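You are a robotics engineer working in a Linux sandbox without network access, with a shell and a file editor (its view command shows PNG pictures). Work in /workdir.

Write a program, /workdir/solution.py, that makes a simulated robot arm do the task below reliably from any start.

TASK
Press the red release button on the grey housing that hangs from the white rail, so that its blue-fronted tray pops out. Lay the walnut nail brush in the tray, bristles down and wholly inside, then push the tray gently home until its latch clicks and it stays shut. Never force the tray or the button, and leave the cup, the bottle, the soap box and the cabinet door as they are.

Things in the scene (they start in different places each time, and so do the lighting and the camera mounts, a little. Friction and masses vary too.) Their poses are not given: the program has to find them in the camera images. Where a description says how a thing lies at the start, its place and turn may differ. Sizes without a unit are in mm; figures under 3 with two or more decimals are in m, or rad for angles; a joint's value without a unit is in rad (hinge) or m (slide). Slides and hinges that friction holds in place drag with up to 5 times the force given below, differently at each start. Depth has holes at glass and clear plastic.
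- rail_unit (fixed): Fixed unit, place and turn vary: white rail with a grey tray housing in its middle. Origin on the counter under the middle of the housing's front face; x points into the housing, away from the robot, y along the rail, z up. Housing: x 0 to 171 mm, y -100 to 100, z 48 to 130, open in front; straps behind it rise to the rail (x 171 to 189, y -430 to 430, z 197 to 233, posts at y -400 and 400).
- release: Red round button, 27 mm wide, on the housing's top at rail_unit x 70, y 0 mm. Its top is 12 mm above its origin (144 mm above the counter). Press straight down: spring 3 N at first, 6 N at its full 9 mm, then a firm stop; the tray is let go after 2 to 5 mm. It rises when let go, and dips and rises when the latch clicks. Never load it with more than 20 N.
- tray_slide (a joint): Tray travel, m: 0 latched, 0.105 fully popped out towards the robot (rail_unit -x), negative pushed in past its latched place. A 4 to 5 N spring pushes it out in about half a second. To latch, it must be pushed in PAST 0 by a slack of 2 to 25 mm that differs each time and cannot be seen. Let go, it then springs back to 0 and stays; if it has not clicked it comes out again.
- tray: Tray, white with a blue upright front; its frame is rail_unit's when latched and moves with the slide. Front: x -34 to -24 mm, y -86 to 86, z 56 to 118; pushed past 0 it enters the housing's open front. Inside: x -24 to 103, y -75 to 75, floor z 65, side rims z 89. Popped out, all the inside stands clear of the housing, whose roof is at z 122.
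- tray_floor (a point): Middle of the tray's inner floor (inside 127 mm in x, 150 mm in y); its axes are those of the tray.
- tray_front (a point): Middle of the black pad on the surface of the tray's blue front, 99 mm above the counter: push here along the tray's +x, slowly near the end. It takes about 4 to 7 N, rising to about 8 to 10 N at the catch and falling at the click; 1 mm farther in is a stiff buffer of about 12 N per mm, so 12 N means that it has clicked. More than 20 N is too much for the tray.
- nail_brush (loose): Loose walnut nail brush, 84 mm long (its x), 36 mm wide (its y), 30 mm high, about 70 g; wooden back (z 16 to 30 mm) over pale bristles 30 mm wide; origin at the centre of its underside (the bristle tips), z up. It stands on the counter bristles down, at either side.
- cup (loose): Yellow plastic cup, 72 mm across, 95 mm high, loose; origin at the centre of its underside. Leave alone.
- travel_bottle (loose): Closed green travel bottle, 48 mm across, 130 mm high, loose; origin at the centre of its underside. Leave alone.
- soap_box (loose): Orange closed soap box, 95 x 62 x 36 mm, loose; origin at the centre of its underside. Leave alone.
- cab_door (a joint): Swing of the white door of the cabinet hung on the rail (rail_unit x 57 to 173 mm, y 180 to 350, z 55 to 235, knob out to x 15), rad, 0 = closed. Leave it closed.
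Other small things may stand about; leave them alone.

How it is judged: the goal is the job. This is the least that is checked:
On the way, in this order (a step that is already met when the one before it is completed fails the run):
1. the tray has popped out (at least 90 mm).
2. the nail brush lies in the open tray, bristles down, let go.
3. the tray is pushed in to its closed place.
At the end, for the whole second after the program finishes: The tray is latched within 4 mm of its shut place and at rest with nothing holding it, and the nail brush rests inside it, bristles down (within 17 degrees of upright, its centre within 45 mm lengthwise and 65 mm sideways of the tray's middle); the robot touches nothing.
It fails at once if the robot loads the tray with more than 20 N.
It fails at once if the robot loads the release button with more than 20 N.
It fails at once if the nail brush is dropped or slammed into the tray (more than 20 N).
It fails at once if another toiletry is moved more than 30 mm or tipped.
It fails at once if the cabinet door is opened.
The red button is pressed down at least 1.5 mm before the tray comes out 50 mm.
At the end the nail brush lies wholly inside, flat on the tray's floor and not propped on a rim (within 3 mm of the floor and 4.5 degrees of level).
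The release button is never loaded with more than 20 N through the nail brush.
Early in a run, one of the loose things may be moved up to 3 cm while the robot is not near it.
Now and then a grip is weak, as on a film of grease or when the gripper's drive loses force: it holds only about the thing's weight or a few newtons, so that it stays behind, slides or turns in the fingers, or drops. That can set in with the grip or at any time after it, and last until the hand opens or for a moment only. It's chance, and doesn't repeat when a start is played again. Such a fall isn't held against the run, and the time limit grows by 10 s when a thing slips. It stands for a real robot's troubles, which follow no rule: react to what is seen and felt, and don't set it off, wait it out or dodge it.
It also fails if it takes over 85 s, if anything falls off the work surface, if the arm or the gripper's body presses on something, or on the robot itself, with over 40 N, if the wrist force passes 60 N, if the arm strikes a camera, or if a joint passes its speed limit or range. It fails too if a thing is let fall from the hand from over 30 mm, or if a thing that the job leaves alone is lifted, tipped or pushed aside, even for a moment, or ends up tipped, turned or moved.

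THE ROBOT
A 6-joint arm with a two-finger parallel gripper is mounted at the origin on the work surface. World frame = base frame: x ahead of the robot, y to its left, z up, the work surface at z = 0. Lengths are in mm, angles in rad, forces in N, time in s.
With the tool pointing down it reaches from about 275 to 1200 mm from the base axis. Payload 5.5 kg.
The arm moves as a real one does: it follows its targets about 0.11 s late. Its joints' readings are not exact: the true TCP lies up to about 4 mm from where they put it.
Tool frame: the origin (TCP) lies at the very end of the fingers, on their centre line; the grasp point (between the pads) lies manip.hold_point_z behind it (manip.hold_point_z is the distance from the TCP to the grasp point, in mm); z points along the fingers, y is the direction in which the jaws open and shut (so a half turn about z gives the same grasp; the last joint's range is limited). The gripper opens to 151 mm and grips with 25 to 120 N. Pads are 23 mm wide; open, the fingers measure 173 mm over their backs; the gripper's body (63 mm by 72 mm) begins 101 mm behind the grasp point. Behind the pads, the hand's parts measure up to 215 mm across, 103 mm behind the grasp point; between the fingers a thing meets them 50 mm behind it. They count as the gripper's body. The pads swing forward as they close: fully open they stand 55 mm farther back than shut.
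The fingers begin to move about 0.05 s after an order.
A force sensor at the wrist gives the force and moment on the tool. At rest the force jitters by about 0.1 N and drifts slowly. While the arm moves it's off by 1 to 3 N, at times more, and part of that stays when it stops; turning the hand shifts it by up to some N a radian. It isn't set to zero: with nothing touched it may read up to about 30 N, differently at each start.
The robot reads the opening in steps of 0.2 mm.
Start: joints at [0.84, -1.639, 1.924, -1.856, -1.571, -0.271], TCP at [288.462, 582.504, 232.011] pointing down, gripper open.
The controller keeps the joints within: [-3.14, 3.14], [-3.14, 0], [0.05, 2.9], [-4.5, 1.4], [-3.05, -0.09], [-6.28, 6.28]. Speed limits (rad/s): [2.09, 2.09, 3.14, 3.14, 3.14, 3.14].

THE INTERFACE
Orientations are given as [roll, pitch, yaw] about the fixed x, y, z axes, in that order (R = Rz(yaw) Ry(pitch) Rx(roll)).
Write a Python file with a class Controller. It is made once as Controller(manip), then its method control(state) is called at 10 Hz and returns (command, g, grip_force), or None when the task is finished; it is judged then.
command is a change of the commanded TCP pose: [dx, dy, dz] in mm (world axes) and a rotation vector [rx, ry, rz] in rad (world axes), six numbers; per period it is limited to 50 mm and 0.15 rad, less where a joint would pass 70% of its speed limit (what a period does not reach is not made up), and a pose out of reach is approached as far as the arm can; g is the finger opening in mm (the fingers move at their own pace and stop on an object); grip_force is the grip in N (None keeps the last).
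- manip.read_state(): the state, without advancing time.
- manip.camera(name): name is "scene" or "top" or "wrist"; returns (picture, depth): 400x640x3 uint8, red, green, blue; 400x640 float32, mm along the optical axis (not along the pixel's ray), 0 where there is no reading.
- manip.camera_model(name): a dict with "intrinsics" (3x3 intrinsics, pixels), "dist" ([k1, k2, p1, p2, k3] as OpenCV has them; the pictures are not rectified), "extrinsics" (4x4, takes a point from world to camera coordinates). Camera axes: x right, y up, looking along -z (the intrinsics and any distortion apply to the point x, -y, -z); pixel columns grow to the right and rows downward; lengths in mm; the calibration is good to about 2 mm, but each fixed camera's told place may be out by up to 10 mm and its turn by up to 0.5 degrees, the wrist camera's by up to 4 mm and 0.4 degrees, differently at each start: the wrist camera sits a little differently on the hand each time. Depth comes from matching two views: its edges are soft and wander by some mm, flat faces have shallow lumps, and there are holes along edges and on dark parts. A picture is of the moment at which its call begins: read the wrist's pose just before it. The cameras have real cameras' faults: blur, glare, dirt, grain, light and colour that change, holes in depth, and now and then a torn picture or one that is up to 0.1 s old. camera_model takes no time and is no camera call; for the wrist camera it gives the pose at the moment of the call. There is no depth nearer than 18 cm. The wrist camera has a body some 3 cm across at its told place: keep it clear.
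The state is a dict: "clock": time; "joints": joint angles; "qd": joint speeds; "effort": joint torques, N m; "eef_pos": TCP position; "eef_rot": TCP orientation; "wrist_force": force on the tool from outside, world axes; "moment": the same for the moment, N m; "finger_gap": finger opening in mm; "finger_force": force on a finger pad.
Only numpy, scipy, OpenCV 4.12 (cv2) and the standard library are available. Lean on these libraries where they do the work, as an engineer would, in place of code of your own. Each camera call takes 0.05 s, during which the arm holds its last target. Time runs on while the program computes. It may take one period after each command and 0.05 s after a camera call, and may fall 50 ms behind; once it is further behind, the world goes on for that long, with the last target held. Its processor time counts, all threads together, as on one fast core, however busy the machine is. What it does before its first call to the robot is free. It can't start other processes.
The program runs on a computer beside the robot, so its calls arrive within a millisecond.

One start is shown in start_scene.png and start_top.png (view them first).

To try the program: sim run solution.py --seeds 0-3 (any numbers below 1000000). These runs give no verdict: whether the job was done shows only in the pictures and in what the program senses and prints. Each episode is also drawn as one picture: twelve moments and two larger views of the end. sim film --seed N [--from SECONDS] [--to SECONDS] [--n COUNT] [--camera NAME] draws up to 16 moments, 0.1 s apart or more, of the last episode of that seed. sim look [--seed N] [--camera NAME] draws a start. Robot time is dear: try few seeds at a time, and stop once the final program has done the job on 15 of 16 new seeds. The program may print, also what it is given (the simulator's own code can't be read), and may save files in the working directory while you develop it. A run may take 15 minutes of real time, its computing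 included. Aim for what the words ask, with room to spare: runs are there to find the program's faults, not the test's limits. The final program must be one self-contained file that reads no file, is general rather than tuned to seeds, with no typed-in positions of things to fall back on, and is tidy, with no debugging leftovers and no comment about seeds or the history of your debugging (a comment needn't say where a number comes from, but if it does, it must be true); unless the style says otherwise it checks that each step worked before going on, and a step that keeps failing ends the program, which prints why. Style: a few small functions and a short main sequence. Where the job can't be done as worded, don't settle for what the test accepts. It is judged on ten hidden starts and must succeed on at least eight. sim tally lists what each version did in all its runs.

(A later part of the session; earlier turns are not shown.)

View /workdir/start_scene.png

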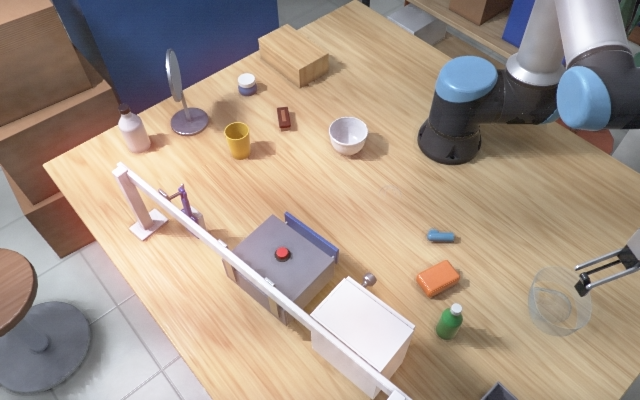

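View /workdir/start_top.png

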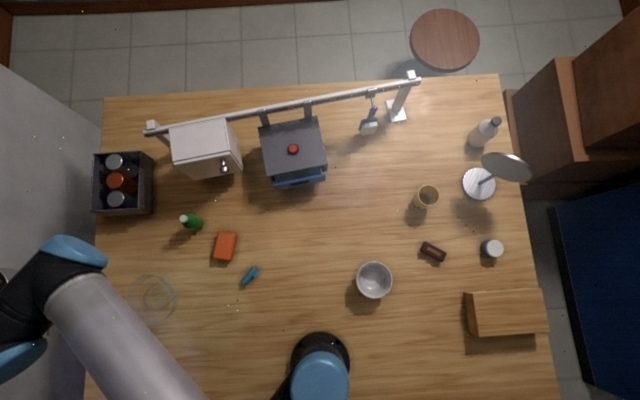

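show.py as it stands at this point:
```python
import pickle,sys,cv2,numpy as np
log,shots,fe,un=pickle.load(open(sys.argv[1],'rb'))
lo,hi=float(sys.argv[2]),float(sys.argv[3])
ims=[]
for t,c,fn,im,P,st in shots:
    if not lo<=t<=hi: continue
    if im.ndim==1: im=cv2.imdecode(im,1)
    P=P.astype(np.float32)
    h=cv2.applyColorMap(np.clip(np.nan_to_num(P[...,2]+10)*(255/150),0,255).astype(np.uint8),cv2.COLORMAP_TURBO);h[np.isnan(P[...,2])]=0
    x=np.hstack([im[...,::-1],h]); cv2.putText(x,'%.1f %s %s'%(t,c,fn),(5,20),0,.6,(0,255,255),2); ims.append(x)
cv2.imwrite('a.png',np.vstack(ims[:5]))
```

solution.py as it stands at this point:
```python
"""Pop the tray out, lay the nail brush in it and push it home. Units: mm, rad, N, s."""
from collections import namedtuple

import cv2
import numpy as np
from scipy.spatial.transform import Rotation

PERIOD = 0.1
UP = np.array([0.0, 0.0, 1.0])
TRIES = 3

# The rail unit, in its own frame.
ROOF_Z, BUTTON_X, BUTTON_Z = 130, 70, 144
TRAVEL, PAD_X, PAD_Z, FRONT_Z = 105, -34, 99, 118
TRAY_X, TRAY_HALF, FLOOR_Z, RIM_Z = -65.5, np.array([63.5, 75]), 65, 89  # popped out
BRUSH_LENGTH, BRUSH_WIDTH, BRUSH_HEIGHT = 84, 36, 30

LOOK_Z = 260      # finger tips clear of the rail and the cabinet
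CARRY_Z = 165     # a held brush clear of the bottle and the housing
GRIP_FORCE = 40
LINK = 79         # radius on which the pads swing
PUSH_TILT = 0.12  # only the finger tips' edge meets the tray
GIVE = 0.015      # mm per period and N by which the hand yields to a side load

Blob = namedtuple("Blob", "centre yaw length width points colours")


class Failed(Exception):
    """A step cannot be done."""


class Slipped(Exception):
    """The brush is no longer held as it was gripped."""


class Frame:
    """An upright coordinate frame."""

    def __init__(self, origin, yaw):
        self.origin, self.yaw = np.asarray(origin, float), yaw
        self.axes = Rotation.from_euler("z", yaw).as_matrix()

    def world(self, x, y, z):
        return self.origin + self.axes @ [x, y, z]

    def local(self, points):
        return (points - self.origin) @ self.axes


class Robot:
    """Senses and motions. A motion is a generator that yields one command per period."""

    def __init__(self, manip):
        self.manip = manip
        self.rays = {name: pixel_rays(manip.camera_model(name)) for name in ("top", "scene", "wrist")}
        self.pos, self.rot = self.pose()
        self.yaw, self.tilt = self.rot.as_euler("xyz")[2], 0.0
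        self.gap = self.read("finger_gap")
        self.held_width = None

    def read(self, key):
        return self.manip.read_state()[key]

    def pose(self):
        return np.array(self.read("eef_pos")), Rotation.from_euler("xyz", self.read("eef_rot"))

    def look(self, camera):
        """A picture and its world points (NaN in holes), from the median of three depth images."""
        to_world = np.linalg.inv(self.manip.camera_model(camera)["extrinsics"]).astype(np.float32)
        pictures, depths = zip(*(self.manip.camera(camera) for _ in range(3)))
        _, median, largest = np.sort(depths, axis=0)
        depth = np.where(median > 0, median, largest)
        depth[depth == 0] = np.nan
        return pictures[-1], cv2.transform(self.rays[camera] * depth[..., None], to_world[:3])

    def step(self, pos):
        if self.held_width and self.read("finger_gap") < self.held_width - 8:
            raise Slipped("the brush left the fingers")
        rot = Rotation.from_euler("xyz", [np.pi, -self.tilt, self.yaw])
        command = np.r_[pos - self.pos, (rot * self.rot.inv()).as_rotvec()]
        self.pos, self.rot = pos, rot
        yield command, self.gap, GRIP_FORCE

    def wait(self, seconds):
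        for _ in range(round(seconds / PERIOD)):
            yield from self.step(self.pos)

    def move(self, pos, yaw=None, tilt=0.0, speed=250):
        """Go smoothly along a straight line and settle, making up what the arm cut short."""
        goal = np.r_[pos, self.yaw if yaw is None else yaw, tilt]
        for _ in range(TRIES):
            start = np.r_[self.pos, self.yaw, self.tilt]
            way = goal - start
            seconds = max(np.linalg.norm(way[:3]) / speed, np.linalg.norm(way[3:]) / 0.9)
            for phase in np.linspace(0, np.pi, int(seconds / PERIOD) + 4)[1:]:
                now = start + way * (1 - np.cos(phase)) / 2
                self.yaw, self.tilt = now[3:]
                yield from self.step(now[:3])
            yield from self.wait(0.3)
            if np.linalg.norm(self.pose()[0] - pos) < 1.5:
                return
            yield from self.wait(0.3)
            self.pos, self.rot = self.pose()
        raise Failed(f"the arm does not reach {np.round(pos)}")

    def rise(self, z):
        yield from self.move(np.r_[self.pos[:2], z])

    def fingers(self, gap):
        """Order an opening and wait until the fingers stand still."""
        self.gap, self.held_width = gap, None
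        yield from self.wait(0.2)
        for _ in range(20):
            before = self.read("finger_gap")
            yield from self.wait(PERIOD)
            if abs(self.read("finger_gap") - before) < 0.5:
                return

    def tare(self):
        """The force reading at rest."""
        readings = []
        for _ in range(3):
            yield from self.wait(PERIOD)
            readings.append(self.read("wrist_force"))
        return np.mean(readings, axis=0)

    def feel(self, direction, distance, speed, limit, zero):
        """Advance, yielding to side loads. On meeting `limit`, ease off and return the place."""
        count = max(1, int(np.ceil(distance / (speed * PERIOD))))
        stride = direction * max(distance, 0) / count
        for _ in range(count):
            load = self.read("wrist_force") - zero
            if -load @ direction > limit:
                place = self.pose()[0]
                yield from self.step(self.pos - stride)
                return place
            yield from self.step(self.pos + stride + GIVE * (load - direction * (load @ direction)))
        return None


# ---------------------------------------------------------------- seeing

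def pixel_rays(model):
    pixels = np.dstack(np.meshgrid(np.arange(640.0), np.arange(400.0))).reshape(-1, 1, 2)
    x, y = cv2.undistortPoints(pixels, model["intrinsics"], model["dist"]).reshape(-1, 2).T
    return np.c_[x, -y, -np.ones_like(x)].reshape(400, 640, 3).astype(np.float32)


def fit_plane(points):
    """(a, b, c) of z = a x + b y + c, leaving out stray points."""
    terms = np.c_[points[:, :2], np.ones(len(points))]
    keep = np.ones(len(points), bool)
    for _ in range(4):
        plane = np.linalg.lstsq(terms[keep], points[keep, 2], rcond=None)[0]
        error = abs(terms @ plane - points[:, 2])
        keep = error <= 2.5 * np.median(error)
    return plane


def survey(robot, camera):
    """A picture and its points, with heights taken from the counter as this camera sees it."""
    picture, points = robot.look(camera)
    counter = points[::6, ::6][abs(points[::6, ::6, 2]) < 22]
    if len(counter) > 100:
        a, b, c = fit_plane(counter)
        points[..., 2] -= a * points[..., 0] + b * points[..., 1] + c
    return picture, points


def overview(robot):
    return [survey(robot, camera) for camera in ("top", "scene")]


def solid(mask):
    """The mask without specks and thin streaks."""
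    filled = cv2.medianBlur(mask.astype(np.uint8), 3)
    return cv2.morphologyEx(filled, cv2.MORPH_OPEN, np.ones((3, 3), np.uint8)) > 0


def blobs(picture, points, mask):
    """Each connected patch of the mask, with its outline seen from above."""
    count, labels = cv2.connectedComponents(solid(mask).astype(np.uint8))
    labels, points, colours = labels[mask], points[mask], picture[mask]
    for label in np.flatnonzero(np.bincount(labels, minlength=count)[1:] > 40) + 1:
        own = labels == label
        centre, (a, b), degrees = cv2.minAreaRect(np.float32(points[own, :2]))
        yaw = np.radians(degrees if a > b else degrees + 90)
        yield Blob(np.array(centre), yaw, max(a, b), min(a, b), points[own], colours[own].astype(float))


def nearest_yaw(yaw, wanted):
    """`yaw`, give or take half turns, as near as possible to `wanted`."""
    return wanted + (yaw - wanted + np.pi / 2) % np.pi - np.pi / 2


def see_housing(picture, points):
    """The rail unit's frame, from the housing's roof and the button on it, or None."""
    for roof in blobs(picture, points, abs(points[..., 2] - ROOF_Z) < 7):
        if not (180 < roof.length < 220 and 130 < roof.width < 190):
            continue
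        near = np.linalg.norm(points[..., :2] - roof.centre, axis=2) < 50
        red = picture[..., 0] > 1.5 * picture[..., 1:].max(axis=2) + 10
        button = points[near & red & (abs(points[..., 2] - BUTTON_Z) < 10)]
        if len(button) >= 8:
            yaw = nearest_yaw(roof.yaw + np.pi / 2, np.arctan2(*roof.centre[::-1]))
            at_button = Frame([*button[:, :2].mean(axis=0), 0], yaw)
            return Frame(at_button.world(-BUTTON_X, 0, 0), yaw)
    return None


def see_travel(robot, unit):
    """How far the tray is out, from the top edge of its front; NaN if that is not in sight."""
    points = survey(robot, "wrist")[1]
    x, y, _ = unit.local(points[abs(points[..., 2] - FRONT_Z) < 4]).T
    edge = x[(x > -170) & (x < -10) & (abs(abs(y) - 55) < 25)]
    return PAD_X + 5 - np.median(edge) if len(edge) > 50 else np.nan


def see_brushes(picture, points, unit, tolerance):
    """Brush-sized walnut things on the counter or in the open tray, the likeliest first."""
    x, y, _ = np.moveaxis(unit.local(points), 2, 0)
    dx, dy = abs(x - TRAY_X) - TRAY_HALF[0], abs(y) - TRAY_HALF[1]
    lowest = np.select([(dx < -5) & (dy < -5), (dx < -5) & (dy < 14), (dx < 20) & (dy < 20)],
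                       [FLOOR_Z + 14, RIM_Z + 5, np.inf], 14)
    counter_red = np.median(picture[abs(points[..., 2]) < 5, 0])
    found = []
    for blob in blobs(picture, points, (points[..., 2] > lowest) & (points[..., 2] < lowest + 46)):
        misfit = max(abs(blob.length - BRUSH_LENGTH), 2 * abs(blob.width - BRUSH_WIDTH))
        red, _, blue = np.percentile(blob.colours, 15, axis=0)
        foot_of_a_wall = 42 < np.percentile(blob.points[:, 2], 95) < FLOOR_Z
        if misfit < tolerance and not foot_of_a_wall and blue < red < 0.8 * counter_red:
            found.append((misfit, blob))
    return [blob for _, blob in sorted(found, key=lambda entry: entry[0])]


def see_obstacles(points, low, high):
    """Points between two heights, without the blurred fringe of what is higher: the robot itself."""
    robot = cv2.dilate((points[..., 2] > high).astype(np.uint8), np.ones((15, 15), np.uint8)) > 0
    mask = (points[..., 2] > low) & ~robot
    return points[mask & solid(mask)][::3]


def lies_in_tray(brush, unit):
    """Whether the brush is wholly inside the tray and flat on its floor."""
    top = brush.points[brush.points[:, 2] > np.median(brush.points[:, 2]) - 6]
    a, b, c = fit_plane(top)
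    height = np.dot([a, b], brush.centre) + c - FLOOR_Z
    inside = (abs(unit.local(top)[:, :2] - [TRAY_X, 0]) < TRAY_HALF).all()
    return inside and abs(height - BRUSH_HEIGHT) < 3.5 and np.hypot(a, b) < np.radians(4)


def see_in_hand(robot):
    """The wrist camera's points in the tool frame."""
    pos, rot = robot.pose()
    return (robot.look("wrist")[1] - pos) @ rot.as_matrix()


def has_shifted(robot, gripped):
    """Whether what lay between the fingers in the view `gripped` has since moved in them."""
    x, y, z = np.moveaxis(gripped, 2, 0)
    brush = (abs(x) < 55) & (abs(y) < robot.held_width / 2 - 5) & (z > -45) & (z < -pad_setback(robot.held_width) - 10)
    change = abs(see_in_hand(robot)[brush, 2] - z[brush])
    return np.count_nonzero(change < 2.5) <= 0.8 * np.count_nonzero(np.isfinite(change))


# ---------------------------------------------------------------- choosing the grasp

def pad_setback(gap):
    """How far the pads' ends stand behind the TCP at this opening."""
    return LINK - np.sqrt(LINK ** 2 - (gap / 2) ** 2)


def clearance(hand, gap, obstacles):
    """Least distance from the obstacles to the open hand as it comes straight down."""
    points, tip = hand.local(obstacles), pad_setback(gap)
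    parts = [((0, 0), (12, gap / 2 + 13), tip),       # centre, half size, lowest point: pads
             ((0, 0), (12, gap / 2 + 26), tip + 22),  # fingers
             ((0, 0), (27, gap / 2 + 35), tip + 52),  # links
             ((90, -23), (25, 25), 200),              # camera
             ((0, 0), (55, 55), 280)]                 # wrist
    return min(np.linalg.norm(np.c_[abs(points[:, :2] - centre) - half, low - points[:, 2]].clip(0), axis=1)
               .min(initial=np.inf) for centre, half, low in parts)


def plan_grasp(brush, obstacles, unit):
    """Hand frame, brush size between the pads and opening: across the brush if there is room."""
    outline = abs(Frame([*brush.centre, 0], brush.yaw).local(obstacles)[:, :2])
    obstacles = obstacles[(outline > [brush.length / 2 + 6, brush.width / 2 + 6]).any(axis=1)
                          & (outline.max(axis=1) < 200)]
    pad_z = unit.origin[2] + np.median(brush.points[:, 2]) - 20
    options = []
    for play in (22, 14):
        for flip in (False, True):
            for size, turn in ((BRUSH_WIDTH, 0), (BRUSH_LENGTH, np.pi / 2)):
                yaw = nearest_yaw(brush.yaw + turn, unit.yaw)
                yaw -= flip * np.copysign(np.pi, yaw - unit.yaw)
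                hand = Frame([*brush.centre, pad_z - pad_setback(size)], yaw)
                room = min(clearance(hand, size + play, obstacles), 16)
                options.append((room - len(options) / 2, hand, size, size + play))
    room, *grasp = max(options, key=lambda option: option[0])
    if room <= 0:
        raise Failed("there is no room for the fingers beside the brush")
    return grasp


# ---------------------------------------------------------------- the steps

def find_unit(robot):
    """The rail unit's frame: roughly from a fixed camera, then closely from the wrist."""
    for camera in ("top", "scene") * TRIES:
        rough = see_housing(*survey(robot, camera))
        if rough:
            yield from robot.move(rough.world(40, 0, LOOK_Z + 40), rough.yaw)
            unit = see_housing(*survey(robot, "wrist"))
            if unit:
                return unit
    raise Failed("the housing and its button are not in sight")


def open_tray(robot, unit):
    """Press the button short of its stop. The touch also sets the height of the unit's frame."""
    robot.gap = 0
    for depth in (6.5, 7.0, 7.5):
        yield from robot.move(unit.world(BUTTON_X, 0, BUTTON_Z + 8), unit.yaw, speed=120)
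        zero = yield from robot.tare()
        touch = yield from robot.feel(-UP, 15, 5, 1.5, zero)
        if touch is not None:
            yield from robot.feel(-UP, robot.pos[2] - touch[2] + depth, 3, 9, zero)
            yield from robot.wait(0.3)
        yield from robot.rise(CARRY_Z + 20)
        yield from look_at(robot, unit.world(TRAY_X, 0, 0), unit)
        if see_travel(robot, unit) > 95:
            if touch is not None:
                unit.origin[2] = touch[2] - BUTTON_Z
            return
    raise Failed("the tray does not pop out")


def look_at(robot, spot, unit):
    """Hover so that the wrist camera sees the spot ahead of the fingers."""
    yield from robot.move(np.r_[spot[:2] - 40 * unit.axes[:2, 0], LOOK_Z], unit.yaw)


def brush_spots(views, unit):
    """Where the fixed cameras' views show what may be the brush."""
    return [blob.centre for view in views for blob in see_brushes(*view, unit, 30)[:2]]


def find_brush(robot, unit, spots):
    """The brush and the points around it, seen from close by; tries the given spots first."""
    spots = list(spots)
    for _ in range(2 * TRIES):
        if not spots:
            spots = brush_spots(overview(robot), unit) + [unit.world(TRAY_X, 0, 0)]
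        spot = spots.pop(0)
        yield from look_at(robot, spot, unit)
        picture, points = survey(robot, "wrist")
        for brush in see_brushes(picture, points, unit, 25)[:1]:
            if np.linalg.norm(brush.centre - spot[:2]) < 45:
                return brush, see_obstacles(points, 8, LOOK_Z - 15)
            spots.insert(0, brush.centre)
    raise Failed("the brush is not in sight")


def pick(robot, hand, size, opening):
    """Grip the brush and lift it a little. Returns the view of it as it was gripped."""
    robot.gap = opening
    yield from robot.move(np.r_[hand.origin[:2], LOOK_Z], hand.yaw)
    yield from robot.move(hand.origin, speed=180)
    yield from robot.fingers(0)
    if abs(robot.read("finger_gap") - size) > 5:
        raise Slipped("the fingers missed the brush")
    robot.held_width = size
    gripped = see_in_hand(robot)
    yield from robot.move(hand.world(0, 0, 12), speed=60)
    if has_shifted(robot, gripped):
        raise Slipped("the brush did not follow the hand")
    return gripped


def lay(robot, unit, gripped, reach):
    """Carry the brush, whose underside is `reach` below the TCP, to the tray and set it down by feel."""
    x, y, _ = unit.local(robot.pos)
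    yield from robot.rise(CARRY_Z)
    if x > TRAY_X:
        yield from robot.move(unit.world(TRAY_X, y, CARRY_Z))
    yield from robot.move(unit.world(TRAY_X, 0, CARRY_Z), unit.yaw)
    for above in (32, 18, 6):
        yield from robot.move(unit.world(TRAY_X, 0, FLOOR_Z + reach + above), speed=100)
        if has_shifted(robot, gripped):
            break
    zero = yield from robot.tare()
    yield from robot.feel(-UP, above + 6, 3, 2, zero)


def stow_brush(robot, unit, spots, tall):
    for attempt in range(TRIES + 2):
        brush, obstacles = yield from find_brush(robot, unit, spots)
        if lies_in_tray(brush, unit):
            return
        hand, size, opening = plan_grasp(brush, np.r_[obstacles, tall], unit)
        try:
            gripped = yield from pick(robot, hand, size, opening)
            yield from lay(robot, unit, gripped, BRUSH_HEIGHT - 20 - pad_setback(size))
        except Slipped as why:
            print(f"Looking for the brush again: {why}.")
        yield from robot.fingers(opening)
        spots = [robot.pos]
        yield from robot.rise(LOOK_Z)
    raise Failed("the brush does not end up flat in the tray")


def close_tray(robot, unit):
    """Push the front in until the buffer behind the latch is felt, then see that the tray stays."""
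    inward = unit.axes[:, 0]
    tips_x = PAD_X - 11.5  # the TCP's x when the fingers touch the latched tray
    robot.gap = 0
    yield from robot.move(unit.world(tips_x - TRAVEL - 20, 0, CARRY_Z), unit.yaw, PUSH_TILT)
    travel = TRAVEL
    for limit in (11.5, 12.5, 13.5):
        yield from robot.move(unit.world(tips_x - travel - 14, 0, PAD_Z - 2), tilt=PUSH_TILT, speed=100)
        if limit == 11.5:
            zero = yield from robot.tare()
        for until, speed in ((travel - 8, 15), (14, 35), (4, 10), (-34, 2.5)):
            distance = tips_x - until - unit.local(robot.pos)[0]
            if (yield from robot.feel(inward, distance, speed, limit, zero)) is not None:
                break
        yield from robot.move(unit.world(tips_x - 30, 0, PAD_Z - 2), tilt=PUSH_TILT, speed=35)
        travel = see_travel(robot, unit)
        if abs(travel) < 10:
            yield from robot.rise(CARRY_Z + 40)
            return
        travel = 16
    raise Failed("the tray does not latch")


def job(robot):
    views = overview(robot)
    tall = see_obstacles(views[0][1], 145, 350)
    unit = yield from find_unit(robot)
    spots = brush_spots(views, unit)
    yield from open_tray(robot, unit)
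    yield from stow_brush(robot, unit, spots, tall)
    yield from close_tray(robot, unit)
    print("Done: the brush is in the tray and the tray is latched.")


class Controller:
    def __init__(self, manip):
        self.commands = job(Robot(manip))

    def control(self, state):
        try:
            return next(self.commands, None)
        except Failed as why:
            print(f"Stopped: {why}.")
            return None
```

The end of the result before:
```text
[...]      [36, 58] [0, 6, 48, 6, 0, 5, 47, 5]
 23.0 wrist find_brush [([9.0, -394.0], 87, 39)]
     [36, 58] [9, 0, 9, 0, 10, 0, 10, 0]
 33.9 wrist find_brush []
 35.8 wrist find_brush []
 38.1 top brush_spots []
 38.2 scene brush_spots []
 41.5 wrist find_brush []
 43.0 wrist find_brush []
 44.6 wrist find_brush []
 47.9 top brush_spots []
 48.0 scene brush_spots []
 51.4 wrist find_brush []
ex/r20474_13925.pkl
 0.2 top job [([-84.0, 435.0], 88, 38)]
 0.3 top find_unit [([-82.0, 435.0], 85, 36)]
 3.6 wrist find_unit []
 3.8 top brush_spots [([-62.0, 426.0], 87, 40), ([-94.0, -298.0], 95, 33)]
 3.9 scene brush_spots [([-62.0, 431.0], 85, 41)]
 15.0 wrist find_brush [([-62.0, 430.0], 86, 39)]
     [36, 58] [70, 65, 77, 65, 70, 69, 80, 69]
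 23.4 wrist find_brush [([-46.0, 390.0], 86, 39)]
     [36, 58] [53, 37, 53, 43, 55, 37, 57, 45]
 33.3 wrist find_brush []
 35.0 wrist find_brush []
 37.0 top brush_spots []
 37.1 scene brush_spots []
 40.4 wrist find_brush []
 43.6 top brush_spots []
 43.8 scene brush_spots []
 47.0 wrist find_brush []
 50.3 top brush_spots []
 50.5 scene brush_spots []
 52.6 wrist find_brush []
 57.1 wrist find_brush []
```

```bash
cd /workdir; mkdir -p old; mv ex/r* old/; cat solution.py hooks.py > dev.py; sim run dev.py --seeds 5-12 | grep -v -E "feel (22|83|10.0)|housing|drawn"
```

```text
seed 5: ran (52.58 s, 0.12 s of it while the program computed)
  peaks (forces smoothed over 0.04 s; joint_speed as a share of its limit): {'wrist_N': 13.23, 'joint_speed': 0.32}
  printed:
    4.0 brushes [([-0.0, -265.0], 166, 87, 43, 28.7)]
    4.1 brushes []
    8.1 feel 15 5 hit n 19 maxF 3.4 along 3.0 pos [ 70.   -0.1 143.3]
    10.3 feel 6.4 3 - n 22 maxF 4.5 along 4.4 pos [ 69.9  -0.1 137.8]
    12.8 travel 104.0
    14.5 brushes [([-29.0, -258.0], 165, 87, 38, 30.0)]
    14.5 grasp [ 568.5 -288.1    7.5] -19 [36, 58]
    27.7 feel 12 3 hit n 21 maxF 4.6 along 4.4 pos [-65.3  -0.1  73.3]
    30.2 brushes [([-65.0, -1.0], 179, 86, 37, 94.8)]
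    48.1 feel 38.0 2.5 hit n 105 maxF 13.5 along 12.7 pos [-24.9   0.2  97.1]
    50.3 travel 0.5
    Done: the brush is in the tray and the tray is latched.
    /workdir/ex/r20810_25532.pkl
seed 6: ran (48.06 s, 0.11 s of it while the program computed)
  peaks (forces smoothed over 0.04 s; joint_speed as a share of its limit): {'wrist_N': 13.37, 'joint_speed': 0.41}
  printed:
    3.7 brushes [([-119.0, -316.0], 103, 88, 37, 27.4)]
    3.7 brushes []
    7.7 feel 15 5 hit n 19 maxF 3.5 along 3.2 pos [ 70.   -0.  143.3]
    9.9 feel 6.4 3 - n 22 maxF 4.5 along 4.5 pos [ 69.9  -0.  137.6]
    12.4 travel 104.5
    14.3 brushes [([-100.0, -315.0], 104, 86, 38, 29.9)]
    14.3 grasp [ 435.4 -269.8    7.4] -78 [36, 58]
    28.4 feel 12 3 hit n 21 maxF 5.4 along 5.2 pos [-65.4  -0.1  73.3]
    30.9 brushes [([-66.0, -1.0], 179, 86, 38, 95.2)]
    43.9 feel 38.0 2.5 hit n 55 maxF 13.4 along 12.4 pos [-37.3   0.1  97. ]
    45.8 travel 0.3
    Done: the brush is in the tray and the tray is latched.
    /workdir/ex/r20807_25534.pkl
seed 7: ran (52.3 s, 0.15 s of it while the program computed)
  peaks (forces smoothed over 0.04 s; joint_speed as a share of its limit): {'wrist_N': 13.23, 'joint_speed': 0.38}
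  printed:
    4.0 brushes [([-133.0, 341.0], 29, 89, 42, 28.1)]
    4.1 brushes [([-144.0, 348.0], 29, 92, 39, 29.3)]
    8.1 feel 15 5 hit n 19 maxF 3.7 along 3.1 pos [ 70.   -0.  143.4]
    10.3 feel 6.4 3 - n 22 maxF 4.5 along 4.4 pos [ 69.8  -0.  137.7]
    12.8 travel 103.7
    14.8 brushes [([-147.0, 333.0], 27, 87, 38, 29.8)]
    14.8 grasp [434.2 279.3   7.3] 23 [36, 58]
    28.0 feel 12 3 hit n 22 maxF 6.1 along 5.9 pos [-65.2  -0.2  73.1]
    30.6 brushes [([-66.0, 1.0], 179, 87, 36, 94.7)]
    47.9 feel 38.0 2.5 hit n 98 maxF 12.9 along 12.1 pos [-26.6  -0.9  97. ]
    50.0 travel -0.7
    Done: the brush is in the tray and the tray is latched.
    /workdir/ex/r20811_25533.pkl
seed 8: ran (56.02 s, 0.17 s of it while the program computed)
  peaks (forces smoothed over 0.04 s; joint_speed as a share of its limit): {'wrist_N': 13.7, 'joint_speed': 0.33}
  printed:
    4.0 brushes [([-119.0, 411.0], 152, 88, 41, 28.5)]
    4.0 brushes [([-110.0, 410.0], 153, 92, 45, 28.0)]
    8.0 feel 15 5 hit n 19 maxF 3.7 along 3.4 pos [ 70.1  -0.1 143.4]
    10.2 feel 6.4 3 - n 22 maxF 4.8 along 4.6 pos [ 69.9   0.  137.7]
    12.7 travel 104.0
    15.0 brushes [([-104.0, 415.0], 151, 86, 38, 30.0)]
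    15.0 grasp [484.3 403.3   7.5] -24 [36, 58]
    24.3 SHIFTED
    34.2 feel 38 3 hit n 96 maxF 3.6 along 3.5 pos [-65.4  -0.2  76.8]
    36.8 brushes [([-67.0, 1.0], 0, 87, 37, 95.0)]
    51.8 feel 38.0 2.5 hit n 75 maxF 13.5 along 12.7 pos [-32.2  -0.3  97. ]
    53.7 travel -0.1
    Done: the brush is in the tray and the tray is latched.
    /workdir/ex/r20815_25536.pkl
seed 9: ran (54.95 s)
  peaks (forces smoothed over 0.04 s; joint_speed as a share of its limit): {'wrist_N': 13.62, 'joint_speed': 0.51}
  printed:
    3.9 brushes [([-104.0, -254.0], 74, 85, 43, 27.8)]
    3.9 brushes [([-115.0, -257.0], 70, 91, 39, 26.7)]
    7.9 feel 15 5 hit n 19 maxF 3.4 along 3.0 pos [ 70.1  -0.  143.3]
    10.1 feel 6.4 3 - n 22 maxF 4.8 along 4.7 pos [ 69.9  -0.  137.8]
    12.6 travel 104.5
    14.3 brushes [([-93.0, -258.0], 70, 86, 37, 30.1)]
    14.3 grasp [ 529.1 -273.1    7.6] 75 [36, 58]
    28.1 feel 12 3 hit n 21 maxF 7.9 along 7.5 pos [-65.2  -0.   73.4]
    30.7 brushes [([-65.0, -2.0], 0, 87, 36, 95.1)]
    50.4 feel 38.0 2.5 hit n 122 maxF 13.7 along 12.9 pos [-20.6   0.4  97.1]
    52.6 travel 1.3
    Done: the brush is in the tray and the tray is latched.
    /workdir/ex/r20908_32624.pkl
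seed 10: ran (52.32 s, 0.17 s of it while the program computed)
  peaks (forces smoothed over 0.04 s; joint_speed as a share of its limit): {'wrist_N': 13.68, 'joint_speed': 0.59}
  printed:
    4.4 brushes [([-70.0, 455.0], 93, 91, 41, 28.3)]
    4.4 brushes [([-69.0, 458.0], 93, 87, 44, 29.1)]
    8.4 feel 15 5 hit n 19 maxF 3.6 along 3.2 pos [ 70.   -0.1 143.3]
    10.6 feel 6.4 3 - n 22 maxF 4.7 along 4.5 pos [ 69.8  -0.1 137.8]
    13.0 travel 103.9
    15.6 brushes [([-60.0, 430.0], 94, 87, 38, 30.0)]
    15.6 grasp [537.  332.9   7.5] -92 [36, 58]
    30.7 feel 12 3 hit n 21 maxF 6.3 along 6.1 pos [-65.3  -0.1  73.3]
    33.3 brushes [([-66.0, 4.0], 179, 86, 36, 94.8)]
    48.1 feel 38.0 2.5 hit n 73 maxF 13.8 along 13.0 pos [-32.6  -0.5  97.1]
    50.0 travel 0.0
    Done: the brush is in the tray and the tray is latched.
    /workdir/ex/r20907_32655.pkl
seed 11: ran (51.5 s, 0.05 s of it while the program computed)
  peaks (forces smoothed over 0.04 s; joint_speed as a share of its limit): {'wrist_N': 13.15, 'joint_speed': 0.35}
  printed:
    3.9 brushes [([-101.0, 328.0], 185, 81, 39, 29.1)]
    3.9 brushes [([-103.0, 315.0], 184, 89, 40, 28.7)]
    7.8 feel 15 5 hit n 19 maxF 3.6 along 3.2 pos [ 70.   -0.  143.3]
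    10.1 feel 6.4 3 - n 22 maxF 4.9 along 4.7 pos [ 69.8  -0.  137.7]
    12.5 travel 104.1
    14.6 brushes [([-108.0, 345.0], 184, 86, 38, 29.9)]
    14.6 grasp [489.2 344.3   7.4] -4 [36, 58]
    27.2 feel 12 3 hit n 21 maxF 4.3 along 4.2 pos [-65.3  -0.1  73.2]
    29.8 brushes [([-65.0, -3.0], 181, 88, 38, 94.8)]
    47.0 feel 38.0 2.5 hit n 99 maxF 13.5 along 12.6 pos [-26.3  -0.2  97. ]
    49.2 travel 0.1
    Done: the brush is in the tray and the tray is latched.
    /workdir/ex/r20909_32718.pkl
seed 12: ran (58.35 s, 0.3 s of it while the program computed)
  peaks (forces smoothed over 0.04 s; joint_speed as a share of its limit): {'wrist_N': 13.47, 'joint_speed': 0.4}
  printed:
    4.0 brushes [([89.0, -377.0], 56, 85, 42, 27.3)]
    4.0 brushes []
    8.0 feel 15 5 hit n 19 maxF 3.7 along 3.4 pos [ 70.1  -0.1 143.3]
    10.2 feel 6.4 3 - n 22 maxF 4.9 along 4.7 pos [ 69.9  -0.  137.7]
    12.7 travel 103.8
    15.0 brushes [([72.0, -375.0], 55, 86, 38, 30.0)]
    15.1 grasp [ 576.6 -386.     7.5] -131 [36, 58]
    32.2 feel 12 3 hit n 21 maxF 5.5 along 5.4 pos [-65.3  -0.1  73.3]
    34.8 brushes [([-66.0, 1.0], 179, 87, 37, 95.0)]
    53.8 feel 38.0 2.5 hit n 116 maxF 13.4 along 12.5 pos [-21.9   0.4  97. ]
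    56.0 travel 0.2
    Done: the brush is in the tray and the tray is latched.
    /workdir/ex/r20920_717.pkl
8 run
```

```bash
cd /workdir; python3 show.py ex/r20815_25536.pkl 17 37; python3 - <<'E'
import pickle,numpy as np
log,shots,fe,un=pickle.load(open('/workdir/ex/r20815_25536.pkl','rb'))
print([(round(s['clock'],1),round(s['finger_gap'],1),round(s['finger_force'],1),round(s['eef_pos'][2])) for s in log if 17.5<s['clock']<26])
E
```

View /workdir/a.png

```text
[(17.5, 58.1, 0.0, 42), (17.6, 58.1, 0.0, 28), (17.7, 58.1, 0.0, 18), (17.8, 58.1, 0.0, 11), (17.9, 58.1, 0.0, 8), (18.0, 58.1, 0.0, 7), (18.1, 58.1, 0.0, 7), (18.2, 51.6, 0.0, 7), (18.3, 35.9, 4.2, 8), (18.4, 34.2, 42.0, 8), (18.5, 34.2, 42.0, 8), (18.8, 34.2, 41.4, 8), (18.9, 34.2, 41.4, 9), (19.0, 34.2, 41.4, 11), (19.1, 34.2, 41.4, 15), (19.2, 34.2, 41.4, 18), (19.3, 34.2, 41.4, 19), (19.4, 34.2, 41.4, 19), (19.5, 34.2, 41.4, 19), (19.7, 34.2, 41.4, 20), (19.8, 34.2, 41.4, 26), (19.9, 34.2, 41.4, 41), (20.0, 34.2, 41.4, 63), (20.1, 34.2, 41.4, 90), (20.2, 34.2, 41.4, 117), (20.3, 35.9, 6.6, 140), (20.4, 35.9, 5.3, 157), (20.5, 33.9, 46.2, 164), (20.6, 33.9, 46.2, 165), (20.7, 33.9, 46.2, 165), (20.8, 33.9, 46.2, 165), (20.9, 33.9, 46.2, 165), (21.0, 33.9, 46.2, 165), (21.1, 33.9, 46.2, 165), (21.2, 33.9, 46.2, 165), (21.3, 33.9, 46.2, 165), (21.4, 33.9, 46.2, 165), (21.5, 33.9, 46.2, 165), (21.6, 33.9, 46.2, 165), (21.7, 33.9, 46.2, 165), (21.8, 33.9, 46.2, 165), (21.9, 33.9, 46.2, 165), (22.0, 33.9, 46.2, 165), (22.1, 33.9, 46.2, 165), (22.2, 33.9, 46.2, 165), (22.3, 33.9, 46.2, 165), (22.4, 33.9, 46.2, 165), (22.5, 33.9, 46.2, 165), (22.6, 33.9, 46.2, 165), (22.7, 33.9, 46.2, 164), (22.8, 33.9, 46.2, 164), (22.9, 33.9, 46.2, 164), (23.0, 33.9, 46.2, 164), (23.1, 33.9, 46.2, 162), (23.2, 33.9, 46.2, 157), (23.3, 33.9, 46.2, 150), (23.4, 33.9, 46.2, 140), (23.5, 33.9, 46.2, 130), (23.6, 33.9, 46.2, 120), (23.7, 33.9, 46.2, 113), (23.8, 33.9, 46.2, 107), (23.9, 33.9, 46.2, 105), (24.0, 33.9, 46.2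, 104), (24.1, 33.9, 46.2, 104), (24.4, 33.9, 46.2, 104), (24.5, 33.9, 46.2, 104), (24.6, 33.9, 46.2, 104), (24.7, 33.9, 46.2, 104), (24.8, 33.9, 46.2, 104), (24.9, 33.9, 46.2, 104), (25.0, 33.9, 46.2, 104), (25.1, 33.9, 46.2, 103), (25.2, 33.9, 46.2, 103), (25.3, 33.9, 46.2, 103), (25.4, 33.9, 46.2, 102), (25.5, 33.9, 46.2, 102), (25.6, 33.9, 46.2, 102), (25.7, 33.9, 46.2, 101), (25.8, 33.9, 46.2, 101), (25.9, 33.9, 46.2, 101), (26.0, 33.9, 46.2, 101)]
```

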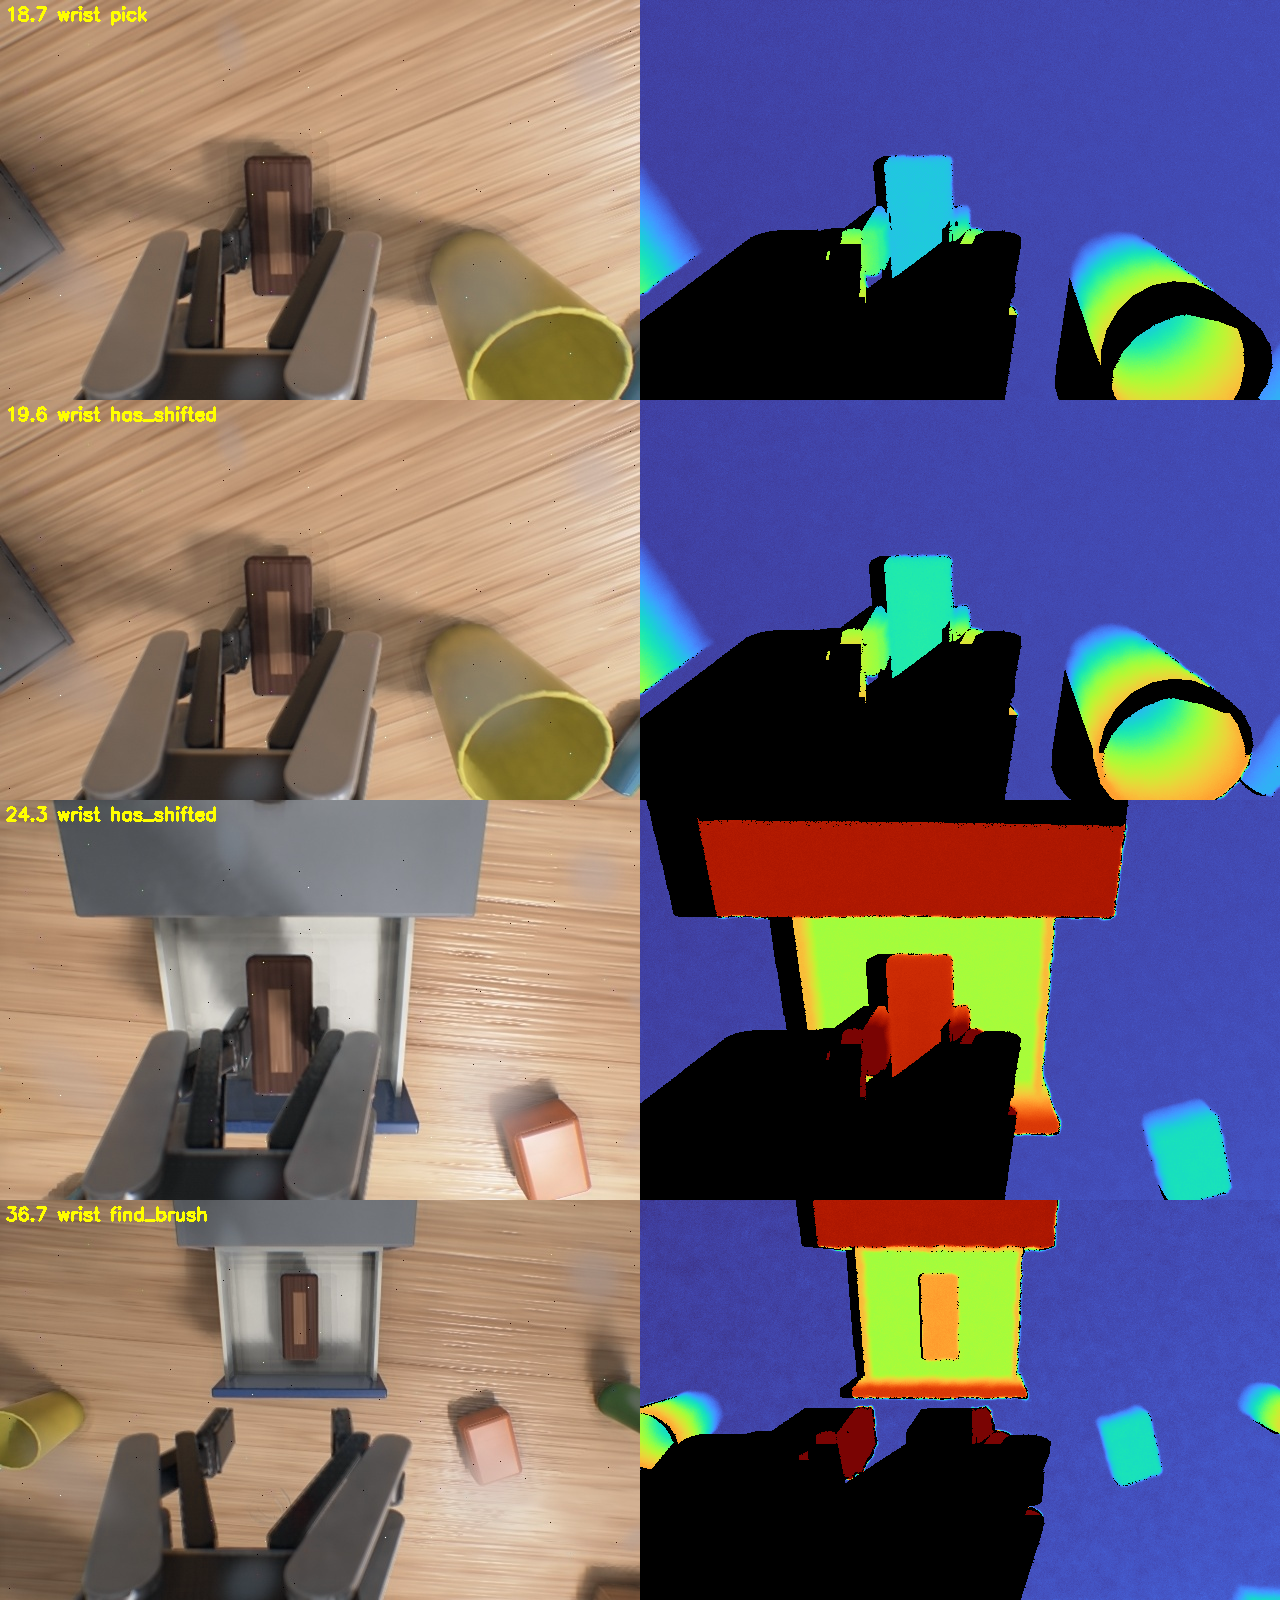

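```bash
cd /workdir; cat > t5.py <<'E'
import pickle,glob,numpy as np,cv2,solution as S
np.set_printoptions(suppress=True,legacy='1.25')
for f in sorted(glob.glob('ex/r*')+glob.glob('old/r*')):
    log,shots,fe,un=pickle.load(open(f,'rb')); unit=S.Frame(*un); out=[]
    for t,c,fn,im,P,st in shots:
        if fn in('pick','has_shifted','see_travel'): continue
        im=cv2.imdecode(im,1);P=P.astype(np.float32)
        class R:
            def look(s,c): return im,P
        im,P=S.survey(R(),c)
        if fn=='find_unit':
            k=(np.linalg.norm(P[...,:2]-unit.world(70,0,0)[:2],axis=2)<35)&(P[...,2]>139)&(P[...,2]<154)
            col=im[k].astype(float); out.append('btn %s %d %.2f'%(c[0],k.sum(),np.median(col[:,0]/(col[:,1:].max(1)+1))))
        elif t<15 or fn=='find_brush':
            for b in S.see_brushes(im,P,unit,25)[:1]:
                r,_,bl=np.percentile(b.colours,15,axis=0); out.append('%s %.2f/%.2f'%(c[0],r/np.median(im[abs(P[...,2])<5,0]),bl/r))
    print(' | '.join(out))
E
python3 t5.py
```

```bash
cd /workdir; cp solution.py v1.py; python3 - <<'E'
s=open('solution.py').read()
def rep(a,b):
    global s
    assert s.count(a)==1,a
    s=s.replace(a,b)
rep('''GRIP_FORCE = 40
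''','''GRIP_FORCE = 40
GRIP_DEPTH = 20   # how far the pads reach down past the brush's top
''')
rep('''PUSH_TILT = 0.12  # only the finger tips' edge meets the tray
''','''PUSH_TILT = 0.12  # only the finger tips' edge meets the tray
TIPS_X = PAD_X - 11.5  # the TCP's x when the fingers touch the latched tray
''')
rep('''        red = picture[..., 0] > 1.5 * picture[..., 1:].max(axis=2) + 10
        button = points[near & red & (abs(points[..., 2] - BUTTON_Z) < 10)]''','''        red = picture[..., 0] > 1.25 * picture[..., 1:].max(axis=2)
        button = points[near & red & (abs(points[..., 2] - BUTTON_Z) < 7)]''')
rep('''    robot = cv2.dilate((points[..., 2] > high).astype(np.uint8), np.ones((15, 15), np.uint8)) > 0
    mask = (points[..., 2] > low) & ~robot''','''    fringe = cv2.dilate((points[..., 2] > high).astype(np.uint8), np.ones((15, 15), np.uint8)) > 0
    mask = (points[..., 2] > low) & ~fringe''')
rep('''    lowest = np.select([(dx < -5) & (dy < -5), (dx < -5) & (dy < 14), (dx < 20) & (dy < 20)],
                       [FLOOR_Z + 14, RIM_Z + 5, np.inf], 14)
''','''    floor, rims, walls = (dx < -5) & (dy < -5), (dx < -5) & (dy < 14), (dx < 20) & (dy < 20)
    lowest = np.select([floor, rims, walls], [FLOOR_Z + 14, RIM_Z + 5, np.inf], 14)
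''')
rep('''    brush = (abs(x) < 55) & (abs(y) < robot.held_width / 2 - 5) & (z > -45) & (z < -pad_setback(robot.held_width) - 10)
''','''    top = -pad_setback(robot.held_width) - GRIP_DEPTH
    brush = (abs(x) < 55) & (abs(y) < robot.held_width / 2 - 5) & (abs(z - top) < 10)
''')
rep("np.median(brush.points[:, 2]) - 20","np.median(brush.points[:, 2]) - GRIP_DEPTH")
rep('''    return min(np.linalg.norm(np.c_[abs(points[:, :2] - centre) - half, low - points[:, 2]].clip(0), axis=1)
               .min(initial=np.inf) for centre, half, low in parts)
''','''    outside = [np.c_[abs(points[:, :2] - centre) - half, low - points[:, 2]] for centre, half, low in parts]
    return np.linalg.norm(np.clip(outside, 0, None), axis=2).min(initial=np.inf)
''')
rep('''                options.append((room - len(options) / 2, hand, size, size + play))
    room, *grasp = max(options, key=lambda option: option[0])
    if room <= 0:
''','''                options.append((room, hand, size, size + play))
    room, *grasp = max(options, key=lambda option: option[0])
    if room < 3:
''')
rep('raise Failed("the brush is not in sight")','raise Failed("no brush that stands on its bristles is in sight")')
rep('''def pick(robot''','''def set_down(robot, distance):
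    """Lower the held brush until it is felt to rest on something."""
    zero = yield from robot.tare()
    if (yield from robot.feel(-UP, distance, 3, 2, zero)) is None:
        raise Failed("nothing is felt under the brush")


def pick(robot''')
rep('''    if has_shifted(robot, gripped):
        raise Slipped("the brush did not follow the hand")''','''    if has_shifted(robot, gripped) or robot.read("finger_force") < GRIP_FORCE / 2:
        yield from set_down(robot, 30)
        raise Slipped("the grip does not hold")''')
rep('''    """Carry the brush, whose underside is `reach` below the TCP, to the tray and set it down by feel."""''','''    """Carry the brush, which reaches `reach` below the TCP, to the tray and set it down."""''')
rep('''    if x > TRAY_X:
        yield''','''    if x > TRAY_X:  # first away from the rail and the cabinet
        yield''')
rep('''            break
    zero = yield from robot.tare()
    yield from robot.feel(-UP, above + 6, 3, 2, zero)
''','''            break  # it may hang lower: go the rest of the way by feel
    yield from set_down(robot, above + 30)
''')
rep('''def stow_brush(robot, unit, spots, tall):
    for attempt in range(TRIES + 2):
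        brush, obstacles = yield from find_brush(robot, unit, spots)
        if lies_in_tray(brush, unit):
            return
        hand, size, opening = plan_grasp(brush, np.r_[obstacles, tall], unit)
        try:
            gripped = yield from pick(robot, hand, size, opening)
            yield from lay(robot, unit, gripped, BRUSH_HEIGHT - 20 - pad_setback(size))
        except Slipped as why:
            print(f"Looking for the brush again: {why}.")
        yield from robot.fingers(opening)
        spots = [robot.pos]
        yield from robot.rise(LOOK_Z)
    raise Failed("the brush does not end up flat in the tray")
''','''def stow_brush(robot, unit, spots, tall):
    """Pick the brush from wherever it is until it is seen lying flat in the tray."""
    brush, obstacles = yield from find_brush(robot, unit, spots)
    for _ in range(TRIES + 1):
        hand, size, opening = plan_grasp(brush, np.r_[obstacles, tall], unit)
        support = FLOOR_Z if np.median(brush.points[:, 2]) > FLOOR_Z else 0
        try:
            gripped = yield from pick(robot, hand, size, opening)
            yield from lay(robot, unit, gripped, unit.local(hand.origin)[2] - support)
        except Slipped as why:
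            print(f"Looking for the brush again: {why}.")
        yield from robot.fingers(opening)
        yield from robot.rise(LOOK_Z)
        brush, obstacles = yield from find_brush(robot, unit, [robot.pos])
        if lies_in_tray(brush, unit):
            return
    raise Failed("the brush does not end up flat in the tray")
''')
a=s.index('def close_tray'); b=s.index('def job')
s=s[:a]+'''def close_tray(robot, unit):
    """Push the front in until the buffer behind the latch is felt, then see that the tray stays."""
    robot.gap = 0
    yield from robot.move(unit.world(TIPS_X - TRAVEL - 20, 0, CARRY_Z), unit.yaw, PUSH_TILT)
    yield from robot.move(unit.world(TIPS_X - TRAVEL - 14, 0, PAD_Z - 2), tilt=PUSH_TILT, speed=100)
    zero = yield from robot.tare()
    for limit in (11.5, 13, 14.5):
        for travel, speed in ((TRAVEL - 8, 15), (14, 35), (4, 10), (-34, 2.5)):
            distance = TIPS_X - travel - unit.local(robot.pos)[0]
            if (yield from robot.feel(unit.axes[:, 0], distance, speed, limit, zero)) is not None:
                break
        yield from robot.move(unit.world(TIPS_X - 30, 0, PAD_Z - 2), tilt=PUSH_TILT, speed=35)
        if abs(see_travel(robot, unit)) < 8:
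            yield from robot.rise(CARRY_Z + 40)
            return
    raise Failed("the tray does not latch")


'''+s[b:]
rep('''    spots = brush_spots(views, unit)
    yield from open_tray(robot, unit)
    yield from stow_brush(robot, unit, spots, tall)''','''    yield from open_tray(robot, unit)
    yield from stow_brush(robot, unit, brush_spots(views, unit), tall)''')
rep('''        self.rays = {name: pixel_rays(manip.camera_model(name)) for name in ("top", "scene", "wrist")}''','''        self.rays = {name: pixel_rays(manip.camera_model(name)) for name in ("top", "scene", "wrist")}''')
rep('''    def step(self, pos):
''','''    def step(self, pos):
        """One period towards `pos` and the present yaw and tilt, watching a held brush."""
''')
open('solution.py','w').write(s)
E
cat > inj.py <<'E'
# dev only: forced faults, one kind per episode
import fcntl
with open('/workdir/ctr','a+') as _f:
    fcntl.flock(_f,fcntl.LOCK_EX); _f.seek(0); MODE=len(_f.read())%4; _f.write('x')
INJ={'n':0,'t':None}
print('MODE',MODE)
if MODE==3:   # first push stops short of the click; first press too shallow
    _f2=Robot.feel; CNT={'push':0,'press':0}
    def feel2(self,d,dist,speed,limit,zero):
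        if limit==9 and not CNT['press']: CNT['press']=1; dist=0.3
        if limit==11.5 and speed==2.5: dist=2
        return (yield from _f2(self,d,dist,speed,limit,zero))
    Robot.feel=feel2
def inject(r,st):
    if INJ['t'] is not None:
        if st['clock']>INJ['t']+INJ['d']:
            if r.held_width: r.gap=0
            INJ['t']=None
        return
    if r.held_width and r.gap==0 and INJ['n']<1:
        l=UN[0].local(st['eef_pos'])
        if (MODE==0 and l[2]>11) or (MODE==1 and abs(l[1])<60) or (MODE==2 and abs(l[1])<10 and l[2]<125):
            INJ['n']+=1; INJ['t']=st['clock']; INJ['d']=(.45,.25,.25)[MODE]; r.gap=r.held_width+.5; _ev('INJECT',l.round())
E
rm -f ctr; cat solution.py hooks.py inj.py > devi.py; sim run devi.py --seeds 13-16 | grep -v -E "feel (22|83|10.0)|housing|drawn"
```

```text
t 0.42/0.15 | btn t 65 4.14 | btn w 614 1.86 | w 0.49/0.67 | w 0.41/0.77
t 0.31/0.44 | btn t 47 1.68 | btn w 565 2.84 | w 0.46/0.52 | w 0.42/0.58
t 0.35/0.00 | s 0.50/0.66 | btn t 48 2.16 | btn w 562 2.20 | w 0.49/0.71 | w 0.53/0.96
t 0.05/0.00 | s 0.40/0.54 | btn t 24 3.10 | btn w 577 2.66 | w 0.41/0.54 | w 0.41/0.56
t 0.36/0.11 | s 0.44/0.62 | btn t 46 2.77 | btn w 592 2.42 | w 0.42/0.62 | w 0.47/0.73
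t 0.32/0.21 | s 0.41/0.43 | btn t 49 1.98 | btn w 588 2.04 | w 0.49/0.69 | w 0.48/0.72
t 0.35/0.52 | s 0.46/0.59 | btn t 39 1.54 | btn w 578 2.35 | w 0.43/0.58 | w 0.39/0.63
t 0.41/0.28 | btn t 47 2.57 | btn w 601 2.58 | w 0.48/0.60 | w 0.45/0.67
t 0.42/0.15 | btn t 65 4.62 | btn w 609 1.77 | t 0.41/0.15 | s 0.44/0.56 | w 0.48/0.67
t 0.31/0.45 | btn t 44 1.69 | btn w 581 2.89 | s 0.40/0.48 | w 0.45/0.51
t 0.42/0.14 | btn t 49 2.80 | btn w 576 2.40 | t 0.40/0.16 | s 0.49/0.60 | w 0.49/0.62 | w 0.51/0.62
t 0.40/0.14 | btn t 55 2.20 | btn w 614 2.43 | t 0.47/0.23 | s 0.69/0.45 | w 0.48/0.62 | w 0.47/0.62
```

```text
seed 13: ran (66.22 s, 0.17 s of it while the program computed)
  peaks (forces smoothed over 0.04 s; joint_speed as a share of its limit): {'wrist_N': 14.17, 'joint_speed': 0.38}
  printed:
    MODE 3
    8.4 feel 15 5 hit n 19 maxF 3.5 along 3.2 pos [ 70.1  -0.1 143.4]
    8.5 feel 0.3 3 - n 1 maxF 2.6 along 2.3 pos [ 70.1  -0.  143.5]
    10.9 travel 0.4
    15.4 feel 15 5 hit n 19 maxF 3.6 along 3.2 pos [ 70.1   0.  143.4]
    17.8 feel 6.9 3 - n 24 maxF 4.7 along 4.5 pos [ 69.9   0.  137.3]
    20.3 travel 104.6
    20.3 brushes [([-64.0, -286.0], 42, 87, 41, 28.8)]
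    20.3 brushes [([-83.0, -303.0], 44, 98, 38, 26.8)]
    22.1 brushes [([-79.0, -328.0], 42, 87, 38, 30.0)]
    22.1 grasp [ 539.2 -385.4    7.5] 38 [36, 58]
    35.5 feel 36 3 hit n 21 maxF 5.1 along 4.9 pos [-65.4  -0.   73.3]
    38.0 brushes [([-63.0, -3.0], 180, 86, 37, 95.0)]
    46.3 feel 2 2.5 - n 8 maxF 6.5 along 6.5 pos [-48.6   0.3  97.2]
    47.9 travel 28.8
    48.0 feel -67.0 15 - n 1 maxF 5.8 along 4.1 pos [-75.6   0.1  97. ]
    48.5 feel 16.0 35 - n 5 maxF 7.4 along 6.2 pos [-63.4   0.2  97.1]
    61.7 feel 38.0 2.5 hit n 122 maxF 14.5 along 13.7 pos [-20.8   0.4  97.2]
    63.9 travel 1.4
    Done: the brush is in the tray and the tray is latched.
    /workdir/ex/r21163_13319.pkl
seed 14: ran (48.86 s, 0.11 s of it while the program computed)
  peaks (forces smoothed over 0.04 s; joint_speed as a share of its limit): {'wrist_N': 13.55, 'joint_speed': 0.48}
  printed:
    MODE 2
    7.8 feel 15 5 hit n 19 maxF 3.4 along 3.0 pos [ 69.9  -0.  143.3]
    10.0 feel 6.4 3 - n 22 maxF 5.0 along 4.7 pos [ 69.7   0.1 137.7]
    12.5 travel 104.5
    12.5 brushes [([-148.0, 486.0], 117, 86, 44, 30.0)]
    12.5 brushes [([-148.0, 485.0], 118, 86, 43, 27.8)]
    15.1 brushes [([-126.0, 462.0], 116, 87, 40, 29.9)]
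    15.1 grasp [417.9 485.4   7.4] -58 [36, 58]
    24.6 INJECT [-66.  -0. 121.]
    25.3 SHIFTED
    Looking for the brush again: the brush left the fingers.
    27.9 brushes [([-71.0, 18.0], -3, 88, 37, 95.2)]
    44.5 feel 38.0 2.5 hit n 92 maxF 13.6 along 12.7 pos [-28.1   0.1  97.1]
    46.6 travel 0.5
    Done: the brush is in the tray and the tray is latched.
    /workdir/ex/r21139_13323.pkl
seed 15: ran (67.56 s, 0.06 s of it while the program computed)
  peaks (forces smoothed over 0.04 s; joint_speed as a share of its limit): {'wrist_N': 25.46, 'joint_speed': 0.39}
  printed:
    MODE 0
    7.6 feel 15 5 hit n 19 maxF 3.4 along 2.9 pos [ 70.    0.  143.3]
    9.8 feel 6.4 3 - n 22 maxF 4.5 along 4.3 pos [ 69.8  -0.  137.7]
    12.2 travel 103.4
    12.2 brushes []
    12.2 brushes []
    12.5 brushes []
    12.5 brushes [([-123.0, 129.0], 93, 69, 43, 29.3)]
    13.8 brushes [([-115.0, 128.0], 95, 68, 39, 30.1)]
    13.8 grasp [467.2 229.8   7.6] -93 [36, 58]
    18.8 INJECT [-115.  128.   12.]
    19.5 SHIFTED
    27.6 feel 30 3 hit n 78 maxF 6.3 along 4.4 pos [-113.4  128.7   -2.3]
    Looking for the brush again: the grip does not hold.
    31.9 brushes [([-116.0, 129.0], 94, 69, 39, 30.1)]
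    31.9 grasp [466.4 230.6   7.7] 87 [36, 58]
    42.6 SHIFTED
    45.0 feel 62 3 hit n 21 maxF 4.9 along 4.8 pos [-65.3   0.   99.4]
    47.4 brushes [([-66.0, 4.0], 180, 86, 37, 95.0)]
    63.2 feel 38.0 2.5 hit n 84 maxF 13.8 along 12.7 pos [-30.2   0.1  97. ]
    65.3 travel -0.8
    Done: the brush is in the tray and the tray is latched.
    /workdir/ex/r21188_13318.pkl
seed 16: ran (46.1 s, 0.2 s of it while the program computed)
  peaks (forces smoothed over 0.04 s; joint_speed as a share of its limit): {'wrist_N': 14.03, 'joint_speed': 0.39}
  printed:
    MODE 1
    7.5 feel 15 5 hit n 19 maxF 3.2 along 2.9 pos [ 70.   -0.  143.3]
    9.7 feel 6.4 3 - n 22 maxF 4.6 along 4.4 pos [ 69.8  -0.1 137.7]
    12.1 travel 104.2
    12.1 brushes [([-74.0, -447.0], 85, 89, 39, 27.7)]
    12.2 brushes []
    14.7 brushes [([-79.0, -457.0], 91, 87, 39, 29.8)]
    14.7 grasp [ 393.8 -359.     7.3] -91 [36, 58]
    23.4 INJECT [-67. -42. 165.]
    Looking for the brush again: the brush left the fingers.
    26.1 brushes [([-61.0, 2.0], 170, 87, 37, 95.1)]
    41.8 feel 38.0 2.5 hit n 82 maxF 14.0 along 13.0 pos [-30.5  -0.5  97. ]
    43.8 travel 0.3
    Done: the brush is in the tray and the tray is latched.
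    /workdir/ex/r21133_13321.pkl
4 run
```

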